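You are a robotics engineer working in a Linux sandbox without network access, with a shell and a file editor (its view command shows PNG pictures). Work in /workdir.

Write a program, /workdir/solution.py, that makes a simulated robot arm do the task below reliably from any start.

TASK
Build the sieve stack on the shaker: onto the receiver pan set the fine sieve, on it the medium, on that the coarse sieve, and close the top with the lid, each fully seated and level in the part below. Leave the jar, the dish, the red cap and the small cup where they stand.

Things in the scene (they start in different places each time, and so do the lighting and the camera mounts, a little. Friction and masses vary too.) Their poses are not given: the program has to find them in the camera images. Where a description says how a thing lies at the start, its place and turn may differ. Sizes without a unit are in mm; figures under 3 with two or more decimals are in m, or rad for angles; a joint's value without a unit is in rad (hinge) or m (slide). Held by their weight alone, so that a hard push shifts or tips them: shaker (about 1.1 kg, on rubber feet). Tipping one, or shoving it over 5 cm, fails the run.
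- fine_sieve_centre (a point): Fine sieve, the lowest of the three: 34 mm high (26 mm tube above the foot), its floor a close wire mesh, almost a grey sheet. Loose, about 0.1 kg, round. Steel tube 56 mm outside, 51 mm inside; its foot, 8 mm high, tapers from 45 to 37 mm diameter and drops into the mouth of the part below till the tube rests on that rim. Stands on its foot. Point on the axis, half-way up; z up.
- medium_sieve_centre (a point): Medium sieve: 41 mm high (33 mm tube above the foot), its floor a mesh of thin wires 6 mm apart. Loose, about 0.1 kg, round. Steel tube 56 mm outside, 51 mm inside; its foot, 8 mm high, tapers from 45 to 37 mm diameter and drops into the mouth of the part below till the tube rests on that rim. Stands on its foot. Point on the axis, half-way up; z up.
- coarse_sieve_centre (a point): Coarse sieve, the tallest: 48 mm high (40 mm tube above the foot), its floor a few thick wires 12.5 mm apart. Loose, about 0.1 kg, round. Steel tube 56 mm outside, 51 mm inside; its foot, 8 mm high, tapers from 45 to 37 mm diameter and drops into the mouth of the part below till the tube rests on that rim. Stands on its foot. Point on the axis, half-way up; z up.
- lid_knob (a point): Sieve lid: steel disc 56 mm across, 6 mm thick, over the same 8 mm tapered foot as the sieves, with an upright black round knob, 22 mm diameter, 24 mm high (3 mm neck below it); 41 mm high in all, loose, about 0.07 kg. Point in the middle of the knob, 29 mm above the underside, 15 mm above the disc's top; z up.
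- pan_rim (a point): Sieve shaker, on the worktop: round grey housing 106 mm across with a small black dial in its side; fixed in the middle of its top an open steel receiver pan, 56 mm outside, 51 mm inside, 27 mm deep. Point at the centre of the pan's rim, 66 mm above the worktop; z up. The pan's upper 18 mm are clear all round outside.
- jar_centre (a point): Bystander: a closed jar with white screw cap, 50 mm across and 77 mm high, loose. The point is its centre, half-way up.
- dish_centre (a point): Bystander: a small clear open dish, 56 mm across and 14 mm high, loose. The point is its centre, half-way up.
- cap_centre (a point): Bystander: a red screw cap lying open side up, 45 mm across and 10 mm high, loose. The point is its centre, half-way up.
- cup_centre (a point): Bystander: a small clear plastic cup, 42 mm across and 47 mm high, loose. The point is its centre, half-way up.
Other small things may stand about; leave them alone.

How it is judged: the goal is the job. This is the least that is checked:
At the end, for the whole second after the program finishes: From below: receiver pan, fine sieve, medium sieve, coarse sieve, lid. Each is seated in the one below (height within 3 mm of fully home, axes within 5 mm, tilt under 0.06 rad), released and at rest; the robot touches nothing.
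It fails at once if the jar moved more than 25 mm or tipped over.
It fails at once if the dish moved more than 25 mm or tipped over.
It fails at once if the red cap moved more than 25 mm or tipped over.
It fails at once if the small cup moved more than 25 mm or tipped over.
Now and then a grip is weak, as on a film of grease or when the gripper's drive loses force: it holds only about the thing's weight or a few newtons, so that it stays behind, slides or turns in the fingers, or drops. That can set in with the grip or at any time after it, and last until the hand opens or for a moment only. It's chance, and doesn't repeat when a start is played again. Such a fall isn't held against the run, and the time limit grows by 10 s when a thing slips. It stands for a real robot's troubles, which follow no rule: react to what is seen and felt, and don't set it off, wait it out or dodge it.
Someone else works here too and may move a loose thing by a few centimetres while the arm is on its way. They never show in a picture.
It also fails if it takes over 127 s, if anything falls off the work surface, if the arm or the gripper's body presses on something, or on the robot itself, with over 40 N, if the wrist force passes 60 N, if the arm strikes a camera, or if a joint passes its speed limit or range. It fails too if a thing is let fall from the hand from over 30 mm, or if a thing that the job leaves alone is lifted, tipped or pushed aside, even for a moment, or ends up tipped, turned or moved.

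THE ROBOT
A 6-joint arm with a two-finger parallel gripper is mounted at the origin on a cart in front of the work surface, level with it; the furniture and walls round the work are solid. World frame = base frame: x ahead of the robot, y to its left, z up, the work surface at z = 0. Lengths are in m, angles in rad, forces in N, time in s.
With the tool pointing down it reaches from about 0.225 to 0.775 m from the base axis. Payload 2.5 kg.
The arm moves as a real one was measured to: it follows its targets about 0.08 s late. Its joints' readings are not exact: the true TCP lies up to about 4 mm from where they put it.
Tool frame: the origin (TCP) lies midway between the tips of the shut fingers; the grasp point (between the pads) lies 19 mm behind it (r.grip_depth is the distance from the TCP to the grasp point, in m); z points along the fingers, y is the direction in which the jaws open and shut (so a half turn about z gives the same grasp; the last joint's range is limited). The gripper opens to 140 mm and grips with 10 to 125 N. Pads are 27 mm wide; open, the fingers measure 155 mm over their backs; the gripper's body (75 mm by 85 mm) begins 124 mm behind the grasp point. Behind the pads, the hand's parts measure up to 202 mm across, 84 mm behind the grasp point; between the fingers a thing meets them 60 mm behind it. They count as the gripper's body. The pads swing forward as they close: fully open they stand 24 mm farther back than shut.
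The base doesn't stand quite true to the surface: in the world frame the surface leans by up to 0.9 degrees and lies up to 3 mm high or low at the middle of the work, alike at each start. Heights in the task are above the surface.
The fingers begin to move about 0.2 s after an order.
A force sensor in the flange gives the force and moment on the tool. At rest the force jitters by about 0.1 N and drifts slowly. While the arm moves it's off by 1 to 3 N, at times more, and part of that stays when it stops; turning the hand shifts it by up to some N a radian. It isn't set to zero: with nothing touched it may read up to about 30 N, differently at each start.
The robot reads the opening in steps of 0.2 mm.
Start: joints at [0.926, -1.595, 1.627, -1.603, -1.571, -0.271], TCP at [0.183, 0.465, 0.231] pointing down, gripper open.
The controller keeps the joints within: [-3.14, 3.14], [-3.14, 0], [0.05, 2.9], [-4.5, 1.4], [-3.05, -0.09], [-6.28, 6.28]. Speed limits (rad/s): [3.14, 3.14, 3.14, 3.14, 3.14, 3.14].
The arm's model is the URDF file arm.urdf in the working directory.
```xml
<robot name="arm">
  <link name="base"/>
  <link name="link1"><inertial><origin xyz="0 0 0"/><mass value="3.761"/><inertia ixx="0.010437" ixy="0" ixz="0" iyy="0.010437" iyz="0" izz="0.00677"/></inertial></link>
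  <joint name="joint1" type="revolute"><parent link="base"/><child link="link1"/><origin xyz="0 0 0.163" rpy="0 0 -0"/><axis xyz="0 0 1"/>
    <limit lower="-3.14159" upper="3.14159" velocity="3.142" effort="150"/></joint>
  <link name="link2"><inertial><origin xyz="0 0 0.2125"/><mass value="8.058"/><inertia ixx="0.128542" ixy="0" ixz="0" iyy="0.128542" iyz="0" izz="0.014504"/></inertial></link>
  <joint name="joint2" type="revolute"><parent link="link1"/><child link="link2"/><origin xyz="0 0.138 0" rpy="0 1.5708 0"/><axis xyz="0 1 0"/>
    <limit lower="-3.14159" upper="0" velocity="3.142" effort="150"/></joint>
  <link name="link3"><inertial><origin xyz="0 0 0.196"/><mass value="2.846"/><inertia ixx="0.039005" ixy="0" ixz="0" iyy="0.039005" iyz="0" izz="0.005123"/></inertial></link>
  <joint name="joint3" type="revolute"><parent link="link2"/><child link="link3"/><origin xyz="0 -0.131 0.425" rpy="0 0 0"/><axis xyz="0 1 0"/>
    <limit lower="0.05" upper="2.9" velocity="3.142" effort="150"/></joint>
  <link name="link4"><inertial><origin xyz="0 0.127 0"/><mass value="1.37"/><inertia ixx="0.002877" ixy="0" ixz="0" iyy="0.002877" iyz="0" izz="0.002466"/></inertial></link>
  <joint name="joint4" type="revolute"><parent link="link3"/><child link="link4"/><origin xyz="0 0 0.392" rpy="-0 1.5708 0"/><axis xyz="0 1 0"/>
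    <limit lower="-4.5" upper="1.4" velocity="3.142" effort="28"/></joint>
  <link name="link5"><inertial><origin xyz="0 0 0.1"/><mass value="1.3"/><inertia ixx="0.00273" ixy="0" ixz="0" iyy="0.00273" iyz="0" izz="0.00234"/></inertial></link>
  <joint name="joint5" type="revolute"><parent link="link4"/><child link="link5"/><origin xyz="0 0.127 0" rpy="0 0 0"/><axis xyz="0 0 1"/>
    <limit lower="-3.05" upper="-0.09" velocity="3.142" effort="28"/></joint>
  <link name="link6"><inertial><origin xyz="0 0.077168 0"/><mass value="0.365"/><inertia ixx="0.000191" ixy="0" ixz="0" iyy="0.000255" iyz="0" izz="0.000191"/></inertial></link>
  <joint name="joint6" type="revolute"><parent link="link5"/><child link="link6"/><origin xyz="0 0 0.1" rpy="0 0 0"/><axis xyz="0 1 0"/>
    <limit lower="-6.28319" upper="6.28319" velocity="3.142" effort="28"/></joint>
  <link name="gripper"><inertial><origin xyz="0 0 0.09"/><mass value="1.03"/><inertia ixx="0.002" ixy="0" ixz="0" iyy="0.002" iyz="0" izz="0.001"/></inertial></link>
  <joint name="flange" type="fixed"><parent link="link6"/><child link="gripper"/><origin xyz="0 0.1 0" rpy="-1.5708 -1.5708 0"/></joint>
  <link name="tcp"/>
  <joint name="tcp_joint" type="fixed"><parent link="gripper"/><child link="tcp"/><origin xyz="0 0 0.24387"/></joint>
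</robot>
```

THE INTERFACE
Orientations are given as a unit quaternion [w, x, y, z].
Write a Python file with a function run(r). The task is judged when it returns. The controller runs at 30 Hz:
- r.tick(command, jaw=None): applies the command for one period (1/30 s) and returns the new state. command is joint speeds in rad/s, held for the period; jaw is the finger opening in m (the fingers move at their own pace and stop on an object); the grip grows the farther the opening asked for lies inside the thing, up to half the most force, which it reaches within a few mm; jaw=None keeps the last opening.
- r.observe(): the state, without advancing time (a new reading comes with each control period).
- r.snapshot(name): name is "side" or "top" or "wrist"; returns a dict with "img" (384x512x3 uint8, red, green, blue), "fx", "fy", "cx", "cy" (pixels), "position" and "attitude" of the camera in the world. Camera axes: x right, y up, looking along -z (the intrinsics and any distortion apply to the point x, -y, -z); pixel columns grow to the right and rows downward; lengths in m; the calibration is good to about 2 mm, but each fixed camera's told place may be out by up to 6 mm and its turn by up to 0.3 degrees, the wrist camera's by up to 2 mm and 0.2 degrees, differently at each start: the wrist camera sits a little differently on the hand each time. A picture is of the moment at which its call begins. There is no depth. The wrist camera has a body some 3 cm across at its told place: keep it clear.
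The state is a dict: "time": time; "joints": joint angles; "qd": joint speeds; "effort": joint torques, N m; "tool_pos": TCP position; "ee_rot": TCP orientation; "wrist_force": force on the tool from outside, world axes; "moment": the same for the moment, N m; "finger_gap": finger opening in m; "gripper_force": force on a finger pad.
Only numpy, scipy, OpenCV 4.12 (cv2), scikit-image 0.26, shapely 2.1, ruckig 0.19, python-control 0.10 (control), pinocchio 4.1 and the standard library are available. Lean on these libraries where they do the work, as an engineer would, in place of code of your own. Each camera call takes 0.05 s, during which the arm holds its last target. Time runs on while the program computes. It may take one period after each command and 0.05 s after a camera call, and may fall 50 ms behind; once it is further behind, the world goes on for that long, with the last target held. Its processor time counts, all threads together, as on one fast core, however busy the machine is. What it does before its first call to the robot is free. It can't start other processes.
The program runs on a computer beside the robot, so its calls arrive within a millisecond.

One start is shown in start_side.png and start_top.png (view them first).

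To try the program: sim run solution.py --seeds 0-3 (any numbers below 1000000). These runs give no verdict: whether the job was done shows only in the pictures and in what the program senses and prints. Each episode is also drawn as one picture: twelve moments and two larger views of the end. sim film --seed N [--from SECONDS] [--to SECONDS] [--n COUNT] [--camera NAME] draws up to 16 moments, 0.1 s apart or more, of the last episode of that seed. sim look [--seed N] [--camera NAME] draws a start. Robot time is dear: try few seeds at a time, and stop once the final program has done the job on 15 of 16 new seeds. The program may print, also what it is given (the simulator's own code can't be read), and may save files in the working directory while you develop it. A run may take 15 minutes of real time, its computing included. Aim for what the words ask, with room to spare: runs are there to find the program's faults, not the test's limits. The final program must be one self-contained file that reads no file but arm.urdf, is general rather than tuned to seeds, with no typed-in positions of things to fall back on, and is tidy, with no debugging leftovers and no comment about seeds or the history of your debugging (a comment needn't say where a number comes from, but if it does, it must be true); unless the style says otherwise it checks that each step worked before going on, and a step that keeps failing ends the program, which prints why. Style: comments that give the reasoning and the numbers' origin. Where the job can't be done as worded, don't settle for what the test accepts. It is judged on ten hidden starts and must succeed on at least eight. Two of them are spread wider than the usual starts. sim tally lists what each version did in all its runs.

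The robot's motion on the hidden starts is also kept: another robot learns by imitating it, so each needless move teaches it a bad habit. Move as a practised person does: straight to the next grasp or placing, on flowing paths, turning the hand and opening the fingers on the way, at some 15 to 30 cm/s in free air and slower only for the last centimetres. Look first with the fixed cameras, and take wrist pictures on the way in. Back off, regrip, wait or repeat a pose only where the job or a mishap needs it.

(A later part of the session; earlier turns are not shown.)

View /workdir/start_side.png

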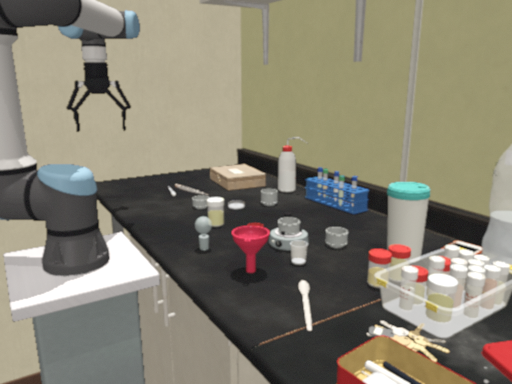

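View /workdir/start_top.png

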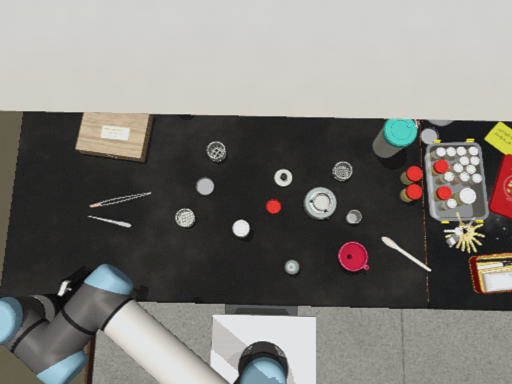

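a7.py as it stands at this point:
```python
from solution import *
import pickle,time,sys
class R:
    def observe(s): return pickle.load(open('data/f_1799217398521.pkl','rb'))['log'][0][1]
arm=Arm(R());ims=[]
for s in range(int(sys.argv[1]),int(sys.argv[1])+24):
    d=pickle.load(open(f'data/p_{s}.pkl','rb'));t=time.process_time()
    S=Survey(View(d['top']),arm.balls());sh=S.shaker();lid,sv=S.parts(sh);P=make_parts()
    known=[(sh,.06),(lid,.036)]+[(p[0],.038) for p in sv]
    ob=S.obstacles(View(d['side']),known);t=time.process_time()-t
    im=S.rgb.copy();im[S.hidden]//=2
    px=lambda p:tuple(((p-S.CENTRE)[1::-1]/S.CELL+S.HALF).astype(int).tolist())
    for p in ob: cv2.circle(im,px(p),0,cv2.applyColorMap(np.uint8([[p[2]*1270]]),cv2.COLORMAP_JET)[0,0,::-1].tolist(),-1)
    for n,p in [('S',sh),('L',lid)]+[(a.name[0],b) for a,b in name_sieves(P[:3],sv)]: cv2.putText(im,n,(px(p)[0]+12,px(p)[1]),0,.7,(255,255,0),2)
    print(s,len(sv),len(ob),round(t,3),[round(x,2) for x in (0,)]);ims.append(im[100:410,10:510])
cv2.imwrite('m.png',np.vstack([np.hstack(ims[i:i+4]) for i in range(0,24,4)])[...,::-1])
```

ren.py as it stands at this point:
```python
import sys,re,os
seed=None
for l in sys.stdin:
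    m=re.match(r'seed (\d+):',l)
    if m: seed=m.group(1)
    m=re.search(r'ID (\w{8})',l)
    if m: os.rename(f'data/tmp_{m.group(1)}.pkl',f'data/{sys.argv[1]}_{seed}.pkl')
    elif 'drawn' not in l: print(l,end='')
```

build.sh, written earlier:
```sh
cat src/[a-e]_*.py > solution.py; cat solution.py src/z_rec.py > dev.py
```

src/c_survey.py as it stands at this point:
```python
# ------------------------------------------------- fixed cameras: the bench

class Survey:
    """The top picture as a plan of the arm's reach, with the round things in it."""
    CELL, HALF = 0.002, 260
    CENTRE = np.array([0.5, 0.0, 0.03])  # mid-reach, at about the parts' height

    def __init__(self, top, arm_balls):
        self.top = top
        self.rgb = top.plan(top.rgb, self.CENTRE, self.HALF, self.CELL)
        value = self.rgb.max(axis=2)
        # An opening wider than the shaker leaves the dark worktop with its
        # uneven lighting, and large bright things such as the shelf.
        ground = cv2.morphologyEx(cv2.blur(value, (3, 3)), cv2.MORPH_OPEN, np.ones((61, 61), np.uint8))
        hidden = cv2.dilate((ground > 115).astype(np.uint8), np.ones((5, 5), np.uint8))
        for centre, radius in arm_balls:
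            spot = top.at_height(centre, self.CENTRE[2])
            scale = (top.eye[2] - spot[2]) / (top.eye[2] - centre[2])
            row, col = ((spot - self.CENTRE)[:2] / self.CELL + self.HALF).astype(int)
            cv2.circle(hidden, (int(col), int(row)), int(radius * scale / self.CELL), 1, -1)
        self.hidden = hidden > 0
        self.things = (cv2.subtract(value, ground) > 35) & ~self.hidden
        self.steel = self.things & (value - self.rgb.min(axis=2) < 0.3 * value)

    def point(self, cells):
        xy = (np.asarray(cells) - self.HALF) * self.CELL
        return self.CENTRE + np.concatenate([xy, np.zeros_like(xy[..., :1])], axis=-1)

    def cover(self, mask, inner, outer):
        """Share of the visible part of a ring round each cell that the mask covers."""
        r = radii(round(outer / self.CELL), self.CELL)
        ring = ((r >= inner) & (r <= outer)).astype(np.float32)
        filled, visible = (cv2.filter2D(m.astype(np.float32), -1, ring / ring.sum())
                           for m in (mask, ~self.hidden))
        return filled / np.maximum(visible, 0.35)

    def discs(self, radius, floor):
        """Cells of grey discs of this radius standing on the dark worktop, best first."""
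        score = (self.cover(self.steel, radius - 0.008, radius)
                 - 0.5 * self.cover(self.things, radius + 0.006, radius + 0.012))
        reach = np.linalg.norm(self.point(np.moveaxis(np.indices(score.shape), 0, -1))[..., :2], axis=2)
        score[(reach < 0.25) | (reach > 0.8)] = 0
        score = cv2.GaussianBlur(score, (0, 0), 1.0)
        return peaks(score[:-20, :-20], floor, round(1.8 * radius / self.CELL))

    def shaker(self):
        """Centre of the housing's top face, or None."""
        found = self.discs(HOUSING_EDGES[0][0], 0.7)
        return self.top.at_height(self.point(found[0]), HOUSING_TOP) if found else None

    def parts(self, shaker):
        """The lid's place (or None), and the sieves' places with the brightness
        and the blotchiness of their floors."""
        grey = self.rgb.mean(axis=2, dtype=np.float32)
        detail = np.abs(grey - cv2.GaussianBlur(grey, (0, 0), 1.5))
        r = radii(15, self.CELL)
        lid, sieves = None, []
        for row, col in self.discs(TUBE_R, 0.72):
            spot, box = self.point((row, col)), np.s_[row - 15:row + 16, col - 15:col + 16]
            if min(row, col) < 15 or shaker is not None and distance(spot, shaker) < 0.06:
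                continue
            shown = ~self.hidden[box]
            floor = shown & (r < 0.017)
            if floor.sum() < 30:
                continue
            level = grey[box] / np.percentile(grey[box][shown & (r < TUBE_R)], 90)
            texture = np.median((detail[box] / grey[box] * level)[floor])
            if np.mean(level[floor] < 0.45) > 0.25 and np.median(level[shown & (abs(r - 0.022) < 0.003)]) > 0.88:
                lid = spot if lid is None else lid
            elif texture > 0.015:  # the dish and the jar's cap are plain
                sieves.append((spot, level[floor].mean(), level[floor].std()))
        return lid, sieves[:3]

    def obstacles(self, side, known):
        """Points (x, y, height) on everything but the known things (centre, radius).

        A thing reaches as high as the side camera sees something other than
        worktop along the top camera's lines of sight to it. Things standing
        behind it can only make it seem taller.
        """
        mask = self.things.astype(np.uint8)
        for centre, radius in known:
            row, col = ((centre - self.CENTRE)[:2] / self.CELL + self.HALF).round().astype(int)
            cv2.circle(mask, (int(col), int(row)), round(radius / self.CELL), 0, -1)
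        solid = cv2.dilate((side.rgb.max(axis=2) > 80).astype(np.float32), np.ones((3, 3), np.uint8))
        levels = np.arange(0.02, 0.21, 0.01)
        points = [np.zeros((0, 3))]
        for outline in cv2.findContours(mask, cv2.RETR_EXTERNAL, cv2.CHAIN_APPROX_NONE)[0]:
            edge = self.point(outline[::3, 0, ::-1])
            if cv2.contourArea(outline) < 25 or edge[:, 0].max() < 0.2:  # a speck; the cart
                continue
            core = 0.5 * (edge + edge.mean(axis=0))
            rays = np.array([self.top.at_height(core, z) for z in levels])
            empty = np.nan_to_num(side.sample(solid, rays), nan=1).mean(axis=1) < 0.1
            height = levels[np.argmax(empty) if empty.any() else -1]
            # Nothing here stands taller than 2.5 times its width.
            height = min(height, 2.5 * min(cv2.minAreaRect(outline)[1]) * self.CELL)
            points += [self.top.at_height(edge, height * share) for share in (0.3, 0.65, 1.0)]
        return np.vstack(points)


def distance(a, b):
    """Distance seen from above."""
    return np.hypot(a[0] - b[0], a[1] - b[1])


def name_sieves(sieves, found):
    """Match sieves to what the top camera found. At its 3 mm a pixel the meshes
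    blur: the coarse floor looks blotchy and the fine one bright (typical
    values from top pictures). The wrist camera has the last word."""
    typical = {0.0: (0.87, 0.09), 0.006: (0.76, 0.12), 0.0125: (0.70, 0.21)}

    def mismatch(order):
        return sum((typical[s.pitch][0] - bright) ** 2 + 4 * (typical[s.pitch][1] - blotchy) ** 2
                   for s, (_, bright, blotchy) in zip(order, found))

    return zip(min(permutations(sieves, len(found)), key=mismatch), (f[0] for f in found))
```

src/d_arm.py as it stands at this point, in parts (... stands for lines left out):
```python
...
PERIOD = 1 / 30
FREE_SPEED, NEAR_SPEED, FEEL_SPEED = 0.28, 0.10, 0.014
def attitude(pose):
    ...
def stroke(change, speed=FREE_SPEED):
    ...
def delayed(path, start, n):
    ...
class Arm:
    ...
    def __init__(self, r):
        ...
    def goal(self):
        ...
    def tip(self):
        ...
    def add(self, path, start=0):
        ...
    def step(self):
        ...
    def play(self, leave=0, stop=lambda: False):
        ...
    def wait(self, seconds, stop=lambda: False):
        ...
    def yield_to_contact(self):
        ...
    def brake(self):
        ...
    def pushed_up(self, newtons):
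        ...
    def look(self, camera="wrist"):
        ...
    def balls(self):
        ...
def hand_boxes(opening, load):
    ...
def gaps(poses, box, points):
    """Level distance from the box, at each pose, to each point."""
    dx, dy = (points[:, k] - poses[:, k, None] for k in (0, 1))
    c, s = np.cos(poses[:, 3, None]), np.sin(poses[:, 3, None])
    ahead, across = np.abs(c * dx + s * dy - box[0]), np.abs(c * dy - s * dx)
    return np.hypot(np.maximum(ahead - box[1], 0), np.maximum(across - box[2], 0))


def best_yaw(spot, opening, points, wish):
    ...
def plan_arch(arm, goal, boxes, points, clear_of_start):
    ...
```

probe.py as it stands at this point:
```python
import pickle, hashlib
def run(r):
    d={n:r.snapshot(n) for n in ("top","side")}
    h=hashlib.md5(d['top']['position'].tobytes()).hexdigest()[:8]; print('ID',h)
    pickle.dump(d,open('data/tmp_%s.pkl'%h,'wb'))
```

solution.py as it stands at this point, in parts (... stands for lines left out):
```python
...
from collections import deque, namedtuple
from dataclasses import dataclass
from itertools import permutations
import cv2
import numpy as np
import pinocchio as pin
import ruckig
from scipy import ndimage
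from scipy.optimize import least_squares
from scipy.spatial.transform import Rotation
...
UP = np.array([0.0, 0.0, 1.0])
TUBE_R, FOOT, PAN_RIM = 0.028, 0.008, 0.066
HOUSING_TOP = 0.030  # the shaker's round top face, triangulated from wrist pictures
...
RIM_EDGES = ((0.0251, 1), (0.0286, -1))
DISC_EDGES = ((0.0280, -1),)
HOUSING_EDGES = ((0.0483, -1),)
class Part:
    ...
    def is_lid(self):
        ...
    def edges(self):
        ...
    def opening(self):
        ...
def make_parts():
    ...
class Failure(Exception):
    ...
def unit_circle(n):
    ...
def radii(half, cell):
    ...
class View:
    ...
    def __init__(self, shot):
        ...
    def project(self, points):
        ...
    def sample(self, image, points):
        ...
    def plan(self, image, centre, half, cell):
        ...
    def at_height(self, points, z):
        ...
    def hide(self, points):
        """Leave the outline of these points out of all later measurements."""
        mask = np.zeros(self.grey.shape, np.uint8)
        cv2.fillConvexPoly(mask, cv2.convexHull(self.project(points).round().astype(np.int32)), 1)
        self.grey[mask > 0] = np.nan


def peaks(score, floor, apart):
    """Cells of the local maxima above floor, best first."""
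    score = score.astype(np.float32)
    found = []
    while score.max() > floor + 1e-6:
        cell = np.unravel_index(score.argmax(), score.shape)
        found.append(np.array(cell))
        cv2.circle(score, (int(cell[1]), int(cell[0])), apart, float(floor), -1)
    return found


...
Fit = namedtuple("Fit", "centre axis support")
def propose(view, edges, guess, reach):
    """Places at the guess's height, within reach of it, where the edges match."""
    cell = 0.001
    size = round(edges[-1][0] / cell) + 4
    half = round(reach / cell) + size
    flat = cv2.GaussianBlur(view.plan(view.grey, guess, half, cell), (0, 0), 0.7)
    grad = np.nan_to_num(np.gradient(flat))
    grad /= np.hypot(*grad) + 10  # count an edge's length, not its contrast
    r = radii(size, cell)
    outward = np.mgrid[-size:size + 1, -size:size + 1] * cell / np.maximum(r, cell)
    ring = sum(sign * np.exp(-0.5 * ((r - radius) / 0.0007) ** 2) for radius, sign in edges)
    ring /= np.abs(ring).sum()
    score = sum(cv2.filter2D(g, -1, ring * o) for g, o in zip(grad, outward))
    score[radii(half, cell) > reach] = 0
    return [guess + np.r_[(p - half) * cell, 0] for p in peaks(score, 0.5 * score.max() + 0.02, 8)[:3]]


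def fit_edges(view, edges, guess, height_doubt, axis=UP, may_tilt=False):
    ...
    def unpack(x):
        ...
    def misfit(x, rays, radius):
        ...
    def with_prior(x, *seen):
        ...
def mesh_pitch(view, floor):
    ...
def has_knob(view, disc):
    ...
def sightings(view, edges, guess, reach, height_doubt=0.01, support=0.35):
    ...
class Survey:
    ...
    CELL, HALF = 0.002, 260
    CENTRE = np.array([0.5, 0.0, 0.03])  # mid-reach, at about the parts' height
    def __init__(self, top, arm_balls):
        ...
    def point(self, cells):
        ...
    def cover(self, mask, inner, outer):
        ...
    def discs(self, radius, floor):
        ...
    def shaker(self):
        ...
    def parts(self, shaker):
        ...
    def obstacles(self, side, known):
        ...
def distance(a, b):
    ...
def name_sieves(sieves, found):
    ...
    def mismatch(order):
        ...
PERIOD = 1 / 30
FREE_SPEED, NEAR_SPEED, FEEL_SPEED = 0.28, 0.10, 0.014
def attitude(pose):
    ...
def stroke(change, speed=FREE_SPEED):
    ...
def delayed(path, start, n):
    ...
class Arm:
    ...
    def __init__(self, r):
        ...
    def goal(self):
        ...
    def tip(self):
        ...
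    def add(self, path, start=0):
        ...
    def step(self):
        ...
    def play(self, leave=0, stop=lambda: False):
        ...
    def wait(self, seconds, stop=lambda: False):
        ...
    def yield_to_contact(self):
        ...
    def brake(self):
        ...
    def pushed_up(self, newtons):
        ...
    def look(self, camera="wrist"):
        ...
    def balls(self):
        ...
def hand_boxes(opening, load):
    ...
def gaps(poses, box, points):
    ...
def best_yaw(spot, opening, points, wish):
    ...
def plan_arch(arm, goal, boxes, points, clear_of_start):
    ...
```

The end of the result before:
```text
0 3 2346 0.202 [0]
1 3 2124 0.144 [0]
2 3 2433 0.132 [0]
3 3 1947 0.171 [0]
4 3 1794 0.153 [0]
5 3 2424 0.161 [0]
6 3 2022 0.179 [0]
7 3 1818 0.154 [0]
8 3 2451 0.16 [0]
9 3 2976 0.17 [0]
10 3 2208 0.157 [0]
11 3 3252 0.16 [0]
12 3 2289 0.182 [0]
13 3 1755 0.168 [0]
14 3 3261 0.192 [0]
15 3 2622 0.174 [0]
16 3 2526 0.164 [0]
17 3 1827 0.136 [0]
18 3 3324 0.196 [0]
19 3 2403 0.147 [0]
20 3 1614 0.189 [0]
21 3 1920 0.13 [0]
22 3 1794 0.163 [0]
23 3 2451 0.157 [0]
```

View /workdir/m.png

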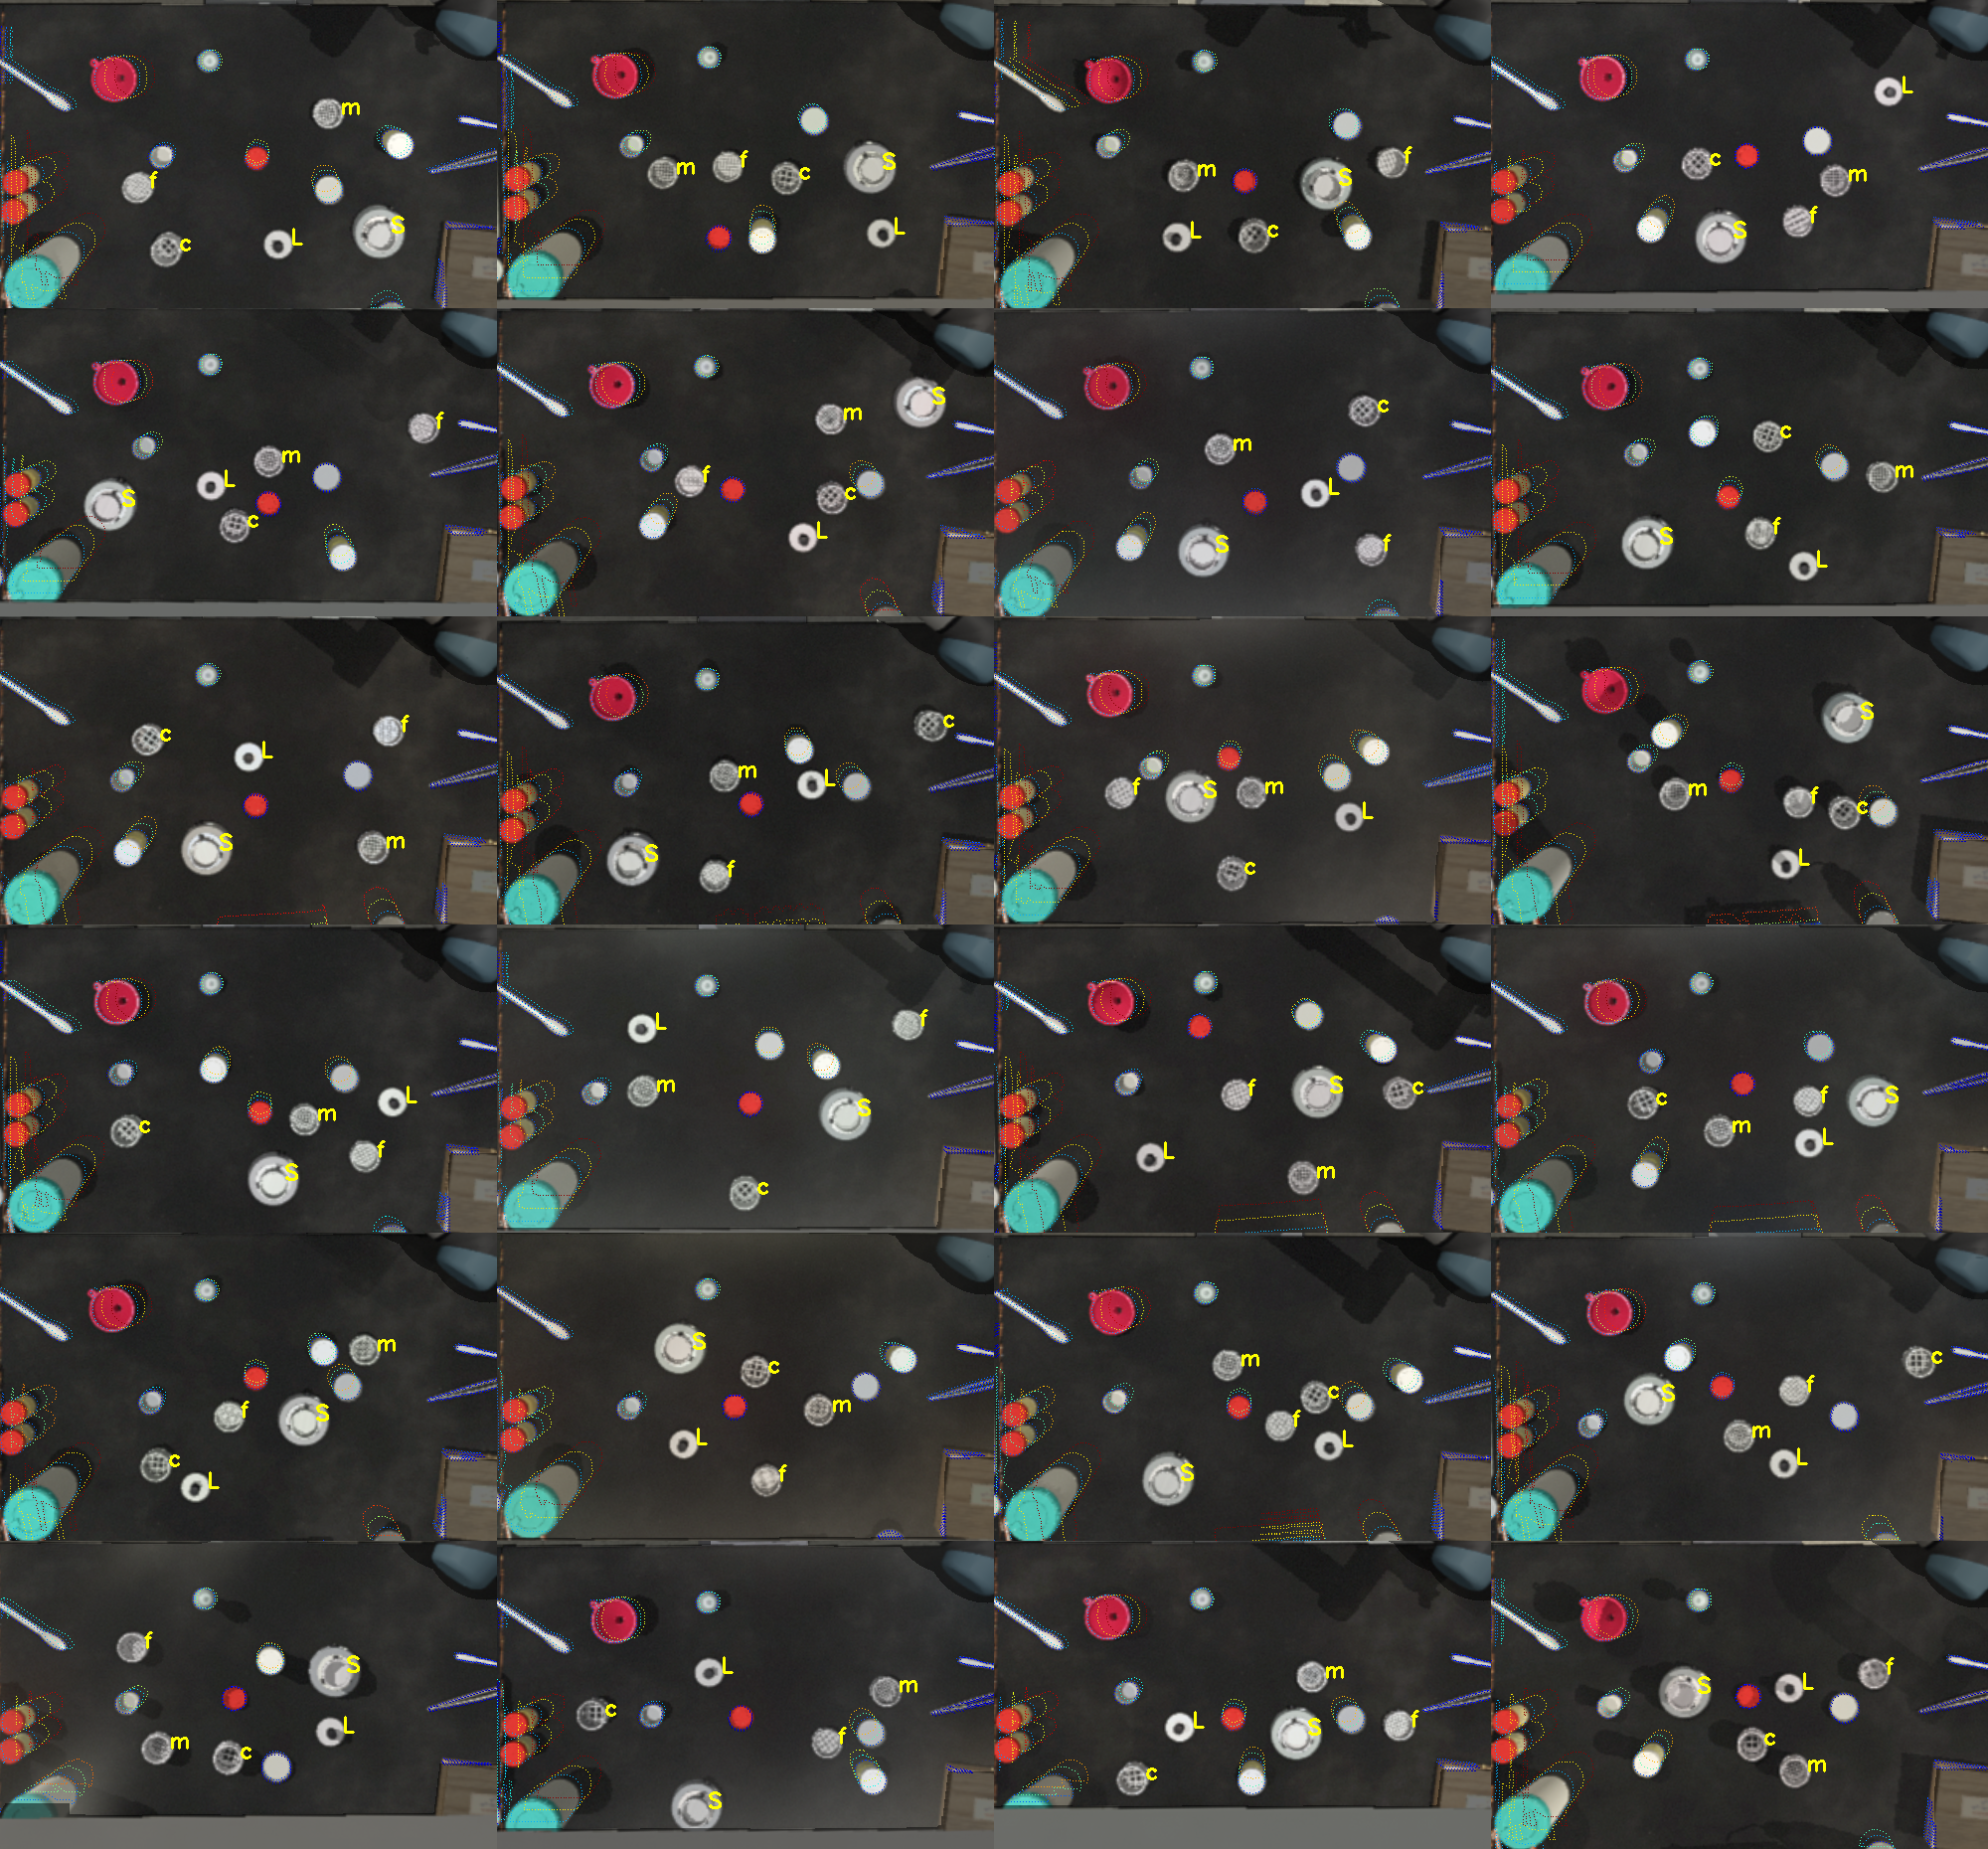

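```bash
cd /workdir; python - <<'E'
s=open('src/c_survey.py').read()
s=s.replace('''        hidden = cv2.dilate((ground > 115).astype(np.uint8), np.ones((5, 5), np.uint8))
''','''        grey = value - self.rgb.min(axis=2) < 0.25 * value
        hidden = cv2.dilate(((ground > 115) & grey).astype(np.uint8), np.ones((5, 5), np.uint8))
''').replace('''(cv2.subtract(value, ground) > 35) & ~self.hidden
        self.steel = self.things & (value - self.rgb.min(axis=2) < 0.3 * value)''','''((cv2.subtract(value, ground) > 35) | (ground > 115)) & ~self.hidden
        self.steel = self.things & grey''')
s=s.replace('''    def cover(self''','''    def cell(self, points):
        cells = ((points - self.CENTRE)[..., :2] / self.CELL).round().astype(int) + self.HALF
        return np.clip(cells, 0, 2 * self.HALF)

    def cover(self''')
s=s.replace('''            row, col = ((spot - self.CENTRE)[:2] / self.CELL + self.HALF).astype(int)
''','''            col, row = (spot - self.CENTRE)[1::-1] / self.CELL + self.HALF
''').replace("((centre - self.CENTRE)[:2] / self.CELL + self.HALF).round().astype(int)","self.cell(centre)")
a=s.index("            # Nothing here stands");b=s.index("        return np.vstack(points)")
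s=s[:a]+'''            away = (edge.mean(axis=0) - self.top.eye) * [1, 1, 0]
            lean = np.linalg.norm(away) / self.top.eye[2]
            away /= np.linalg.norm(away)
            length, width = np.ptp(edge @ away), np.ptp(edge @ np.cross(UP, away))
            height = min(height, 2.2 * width)  # the slimmest thing on the bench is 2:1
            # An upright thing's outline is its top smeared towards the camera. Take
            # the smear off, and set the top at the height found and at the one
            # that the smear itself implies.
            smear = np.clip(length - width, 0, lean * height)
            crown = np.vstack([edge[mask[tuple(self.cell(edge - smear * away).T)] > 0],
                               (edge + smear * away)[mask[tuple(self.cell(edge + smear * away).T)] > 0]])
            points += [self.top.at_height(crown, z) + (height - z) * UP for z in (smear / lean, height)]
'''+s[b:]
s=s.replace("peaks(score[:-20, :-20],","peaks(score,").replace("if min(row, col) < 15 or shaker","if not 15 <= min(row, col) <= max(row, col) < 2 * self.HALF - 15 or shaker")
open('src/c_survey.py','w').write(s)
s=open('src/d_arm.py').read()
s=s.replace('''"""Level distance from the box, at each pose, to each point."""''','''"""Level distance from the box, at each pose, to each point; negative inside it."""''')
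s=s.replace('''np.abs(c * dx + s * dy - box[0]), np.abs(c * dy - s * dx)
    return np.hypot(np.maximum(ahead - box[1], 0), np.maximum(across - box[2], 0))''','''np.abs(c * dx + s * dy - box[0]) - box[1], np.abs(c * dy - s * dx) - box[2]
    return np.where((ahead > 0) & (across > 0), np.hypot(ahead, across), np.maximum(ahead, across))''')
open('src/d_arm.py','w').write(s)
E
cat > src/e_job.py <<'E'
# ------------------------------------------------------------------- the job

class Mishap(Exception):
    """This try at a part went wrong; the part is to be found and tried again."""


def cylinder(centre, radius, top):
    return np.r_[centre[:2], top] + radius * unit_circle(24)


class Job:
    def __init__(self, r):
        self.arm = Arm(r)
        self.parts = make_parts()
        self.loose = list(self.parts)
        self.shaker = None    # centre of the housing's top face
        self.mouth = None     # from there to the centre of the topmost rim
        self.clutter = None
        self.stack_yaw = None

    def say(self, text):
        print(f"{self.arm.state['time']:5.1f} s  {text}")

    def survey(self):
        top, side = self.arm.look("top"), self.arm.look("side")
        survey = Survey(top, self.arm.balls())
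        self.shaker = survey.shaker()
        if self.shaker is None:
            raise Failure("the shaker isn't in the top picture")
        self.mouth = (PAN_RIM - HOUSING_TOP) * UP
        lid, sieves = survey.parts(self.shaker)
        known = [(top.at_height(self.shaker, Survey.CENTRE[2]), 0.06)]
        for part, spot in [*name_sieves(self.parts[:3], sieves), (self.parts[3], lid)]:
            if spot is not None:
                part.pos = top.at_height(spot, part.face - FOOT) + FOOT * UP
                known.append((spot, 0.038))
        self.clutter = survey.obstacles(side, known)

    def obstacles(self, but=None, stack=True):
        points = [self.clutter, cylinder(self.shaker, 0.053, self.shaker[2] + 0.012)]
        if stack:
            points.append(cylinder(self.seat, TUBE_R, self.seat[2]))
        points += [cylinder(p.pos, TUBE_R, p.pos[2] - p.face + p.height)
                   for p in self.loose if p is not but and p.pos is not None]
        return np.vstack(points)

    @property
    def seat(self):
        return self.shaker + self.mouth

    # ---- picking

    def grasp_point(self, part):
        return part.pos + (part.tips - part.face) * UP

    def sight(self, view, part):
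        """Update the part's place from a wrist picture, if it shows there."""
        for fit in sightings(view, part.edges, part.pos, 0.06):
            if part.is_lid:
                same = has_knob(view, fit.centre)
            else:
                same = mesh_pitch(view, fit.centre - (part.face - FOOT) * UP) == part.pitch
            print("   sight", part.name, np.round(fit.centre * 1000, 1), np.round((fit.centre - part.pos) * 1000, 1), round(fit.support, 2), same)
            if same:
                part.pos = fit.centre
                return True
        return False

    def pick(self, part, clear):
        arm = self.arm
        above = (part.height - part.tips + 0.02) * UP
        points = self.obstacles(but=part)
        yaw = best_yaw(self.grasp_point(part), part.opening, points, self.stack_yaw)
        plan_arch(arm, np.r_[self.grasp_point(part) + above, yaw, 0],
                  hand_boxes(max(part.opening, arm.jaw or 0), None), points, clear)
        arm.play(stop=lambda: arm.tip[2] > clear)
        arm.jaw = part.opening
        arm.play(leave=14, stop=lambda: distance(arm.pose, part.pos) < 0.03)
        if self.sight(arm.look(), part):
            arm.add(stroke(self.grasp_point(part) + above - arm.goal[:3], NEAR_SPEED))
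        arm.play(leave=5)
        if not self.sight(arm.look(), part):
            raise Mishap("not seen where it stood")
        shift = self.grasp_point(part) - arm.goal[:3]
        sideways = stroke(shift[:2], NEAR_SPEED)
        arm.add(sideways)
        arm.add(stroke(shift[2] * UP, NEAR_SPEED), len(sideways) - 6 if np.hypot(*shift[:2]) > 0.006 else 0)
        blocked = arm.pushed_up(8)
        if arm.play(leave=4, stop=blocked):
            arm.yield_to_contact()
            raise Mishap("the fingers came down on something")
        arm.jaw = part.width - 0.008
        arm.wait(0.8, stop=lambda: arm.state["gripper_force"] > 15)
        print("   grip", arm.state["finger_gap"], arm.state["gripper_force"])
        if abs(arm.state["finger_gap"] - part.width) > 0.004:
            raise Mishap("the fingers didn't close on it")

    # ---- placing

    def sight_shaker(self, view, reach):
        for fit in sightings(view, HOUSING_EDGES, self.shaker, reach, 0.004, 0.3)[:1]:
            print("   shaker", np.round(fit.centre * 1000, 1), np.round((fit.centre - self.shaker) * 1000, 1), round(fit.support, 2))
            self.shaker = fit.centre
            return True
        return False

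    def hide_load(self, view, part, face):
        ring = (TUBE_R + 0.004) * unit_circle(16)
        view.hide(np.vstack([face + ring, face - (part.face - FOOT + 0.004) * UP + ring]))

    def place(self, part):
        arm = self.arm
        held = attitude(arm.pose).T @ (part.pos - arm.tip) * [1, 0, 1]  # the jaws centre it

        def lost():
            return arm.state["finger_gap"] < part.width - 0.004

        def home():
            face = self.seat + (part.face - FOOT) * UP
            return face - attitude(arm.goal) @ held

        above = (FOOT + 0.015) * UP
        goal = np.r_[self.seat + (part.tips - FOOT) * UP + above, self.stack_yaw, 0]
        plan_arch(arm, goal, hand_boxes(part.width, part), self.obstacles(but=part), arm.tip[2] + 0.015)
        if arm.play(leave=5, stop=lost):
            raise Mishap("slipped out of the fingers")
        view = arm.look()
        turn = Rotation.from_quat(arm.state["ee_rot"], scalar_first=True).as_matrix()
        fits = sightings(view, part.edges, arm.tip + turn @ held, 0.012)
        if fits:
            print("   held", np.round(held * 1000, 1), np.round(turn.T @ (fits[0].centre - arm.tip) * 1000, 1), round(fits[0].support, 2),
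                  np.degrees(turn.T @ fit_edges(view, part.edges, fits[0].centre, .01, may_tilt=True).axis)[:2].round(1))
            held = turn.T @ (fits[0].centre - arm.tip)
        self.hide_load(view, part, arm.tip + turn @ held)
        self.sight_shaker(view, 0.03)
        shift = home() - arm.goal[:3]
        sideways = stroke(shift[:2], NEAR_SPEED)
        arm.add(sideways)
        arm.add(stroke((shift[2] + 0.006) * UP, 0.07), len(sideways) - 6 if np.hypot(*shift[:2]) > 0.004 else 0)
        arm.add(stroke(-0.014 * UP, FEEL_SPEED), len(arm.plan) - 6)
        touched = arm.pushed_up(5)
        if not arm.play(stop=lambda: touched() or lost()) or lost():
            raise Mishap("no seat felt")
        print("   contact", np.round((arm.tip - home()) * 1000, 1))
        arm.yield_to_contact()
        arm.jaw = part.opening
        arm.wait(0.8, stop=lambda: arm.state["finger_gap"] > part.opening - 0.003)
        view = arm.look()
        face = self.seat + (part.face - FOOT) * UP
        fits = sightings(view, part.edges, face, 0.012)
        self.sight_shaker(view, 0.01)
        for fit in fits[:1]:
            print("   seated", np.round((fit.centre - face) * 1000, 1), round(fit.support, 2),
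                  np.degrees(fit_edges(view, part.edges, fit.centre, .01, may_tilt=True).axis)[:2].round(1))
            face = fit.centre
        self.mouth = face - self.shaker
        self.loose.remove(part)
        return face[2] - part.face + part.height + 0.008

    def run(self):
        arm = self.arm
        self.survey()
        outwards = np.arctan2(self.shaker[1], self.shaker[0])
        self.stack_yaw = best_yaw(self.seat + 0.004 * UP, self.parts[0].opening,
                                  self.obstacles(stack=False), outwards)
        clear = 0.0
        for part in self.parts:
            self.pick(part, clear)
            clear = self.place(part)
            self.say(f"{part.name} seated")
        arm.add(stroke((clear + 0.03 - arm.goal[2]) * UP))
        arm.play()
        arm.wait(0.15)


def run(r):
    try:
        Job(r).run()
    except (Failure, Mishap) as why:
        print("Stopped:", why)
E
cat > src/z_rec.py <<'E'


_run = run
def run(r):
    import pickle, hashlib, traceback
    class Rec:
        grip_depth = r.grip_depth
        def __init__(s): s.log=[]; s.shots=[]
        def observe(s): return r.observe()
        def tick(s,c,jaw=None):
            st=r.tick(c,jaw); s.log.append((np.array(c),jaw,st)); return st
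        def snapshot(s,n):
            st=r.observe(); w=r.snapshot(n); s.shots.append((n,st,w)); return w
    R=Rec()
    try: _run(R)
    except Exception: print(traceback.format_exc())
    h=hashlib.md5(R.shots[0][2]['position'].tobytes()).hexdigest()[:8]; print('ID',h)
    pickle.dump((R.log,R.shots),open('data/tmp_%s.pkl'%h,'wb'))
E
sh build.sh; python a7.py 0 | tail -2;  sim run dev.py --seeds 0-2 | python ren.py r
```

View /workdir/m.png

```text
22 3 1756 0.148 [0]
23 3 3036 0.153 [0]
seed 0: ran (29.06 s, 0.09 s of it while the program computed)
  peaks (forces smoothed over 0.04 s; joint_speed as a share of its limit): {'wrist_N': 12.07, 'joint_speed': 0.28}
  printed:
       sight fine sieve [ 554.7 -221.5   34. ] [-2.1  3.4  0. ] 0.53 True
       sight fine sieve [ 554.5 -222.1   34.1] [-0.2 -0.6  0. ] 0.76 True
       grip 0.052884 61.75658811349422
       held [ -0.2  -0.  -21.7] [  0.    1.  -22.4] 0.52 [ 2.4 -3.1]
       shaker [642.9 265.5  28.9] [-3.1  3.5 -1.1] 0.5
       contact [ 0.1  0.  -3.3]
       shaker [642.9 265.3  27.3] [ 0.1 -0.2 -1.7] 0.69
       seated [ 0.5  0.2 -1.9] 0.56 [0.3 0.3]
      8.5 s  fine sieve seated
       sight medium sieve [401.4 160.   34.7] [-6.4  0.2 -6.3] 0.74 True
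       sight medium sieve [401.7 159.9  35.3] [ 0.4 -0.1  0.6] 0.62 True
       grip 0.052884 61.21521995170042
       held [ -0.2  -0.  -27.8] [  0.3   1.  -30. ] 0.53 [ 1.8 -4. ]
       shaker [643.  265.7  29. ] [0.  0.4 1.7] 0.5
       contact [ 0.1 -0.  -2.4]
       shaker [642.9 265.5  28.4] [-0.1 -0.2 -0.6] 0.6
       seated [-0.   0.  -2.3] 0.61 [0.9 1. ]
     14.4 s  medium sieve seated
       sight coarse sieve [ 677.6 -161.4   47.5] [-1.5  0.8 -0.5] 0.63 True
       grip 0.05304 63.568291382398456
       held [ -0.1  -0.  -33.8] [ -0.    1.  -35.2] 0.58 [ 0.3 -1.3]
       shaker [646.5 267.6  27.2] [ 3.6  2.1 -1.2] 0.43
       contact [ 0.  -0.   0.7]
       shaker [643.1 265.6  28.3] [-3.4 -2.   1.1] 0.56
       seated [-0.5 -0.1 -1.7] 0.67 [0.6 0. ]
     21.3 s  coarse sieve seated
       sight lid [671.4  61.8   9.1] [-5.5  1.9 -4.9] 0.79 True
       sight lid [671.4  61.5  10.2] [ 0.1 -0.3  1.2] 0.97 True
       grip 0.018564 53.30726869404316
       held [-0.1 -0.   7.1] [-1.2  1.3 10. ] 0.65 [1.2 0.1]
       shaker [646.7 267.7  29.4] [3.6 2.1 1.1] 0.46
       contact [ 0.1  0.  -3.7]
       shaker [647.1 268.1  29.3] [ 0.4  0.4 -0. ] 0.5
       seated [-0.6 -0.1  1.5] 0.62 [9.8 2.1]
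     26.9 s  lid seated
seed 1: ran (5.14 s, 0.14 s of it while the program computed)
  peaks (forces smoothed over 0.04 s; joint_speed as a share of its limit): {'wrist_N': 11.26, 'joint_speed': 0.24}
  printed:
       sight fine sieve [518.6 -40.7  29.8] [ 3.9 -4.5 -4.2] 0.65 True
       sight fine sieve [518.5 -40.6  30.7] [-0.   0.2  0.9] 0.65 True
       grip 0.052416 49.957293092701036
    Stopped: slipped out of the fingers
seed 2: ran (20.7 s, 0.1 s of it while the program computed)
  peaks (forces smoothed over 0.04 s; joint_speed as a share of its limit): {'wrist_N': 14.75, 'joint_speed': 0.23}; upsets: ['fine_sieve was moved 19 mm at 1.5 s']
  printed:
       sight fine sieve [517.6 289.7  24.3] [ 10.9 -11.   -9.7] 0.76 True
       sight fine sieve [516.9 290.4  25.3] [-0.7  0.7  1.1] 0.76 True
       grip 0.053508 62.8902842849493
       held [ -0.3  -0.  -21.7] [ -0.2   1.  -21.9] 0.58 [-1.3  0.1]
       shaker [548.1 169.3  25.9] [-1.9  1.3 -4.1] 0.44
       contact [-0.3 -0.1 -2.5]
       shaker [544.  167.9  27.5] [-4.1 -1.4  1.7] 0.68
       seated [-0.7  0.1  0.9] 0.6 [-0.   0.5]
      5.4 s  fine sieve seated
       sight medium sieve [ 527.1 -119.7   39.4] [-4.3 -2.  -1.6] 0.4 True
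       sight medium sieve [ 527.1 -118.8   38.1] [-0.   0.8 -1.3] 0.63 True
       grip 0.053508 62.46842592023313
       held [ -0.2  -0.  -27.7] [ -0.1   0.8 -27.4] 0.59 [-0.6  0.9]
       shaker [548.  169.5  26.2] [ 4.   1.6 -1.4] 0.49
       contact [-0.1 -0.1 -2. ]
       shaker [548.4 169.5  28.3] [0.4 0.1 2.1] 0.46
       seated [-1.4 -0.4 -1.5] 0.65 [ 0.2 -2.4]
     11.4 s  medium sieve seated
       sight coarse sieve [646.6  21.   40.4] [-4.6 -3.2 -7.6] 0.42 True
       sight coarse sieve [646.3  22.9  43.6] [-0.3  1.9  3.2] 0.68 True
       grip 0.054287999999999996 63.10609272331931
       held [ -0.2  -0.  -33.6] [  0.1   0.8 -33.2] 0.63 [-0.7 -0.3]
       shaker [548.1 169.6  27.3] [-0.2  0.1 -1. ] 0.46
       contact [ 0.  -0.   0.3]
       shaker [544.4 168.5  31.8] [-3.7 -1.1  4.5] 0.56
       seated [0.1 0.1 0.5] 0.71 [0. 0.]
     16.3 s  coarse sieve seated
       sight lid [ 656.7 -133.    17. ] [-6.1  2.1  3. ] 0.89 True
       sight lid [ 655.9 -133.5   13.4] [-0.8 -0.5 -3.6] 0.96 True
       grip 0.018408 52.64499116688967
    Stopped: slipped out of the fingers
3 run
```

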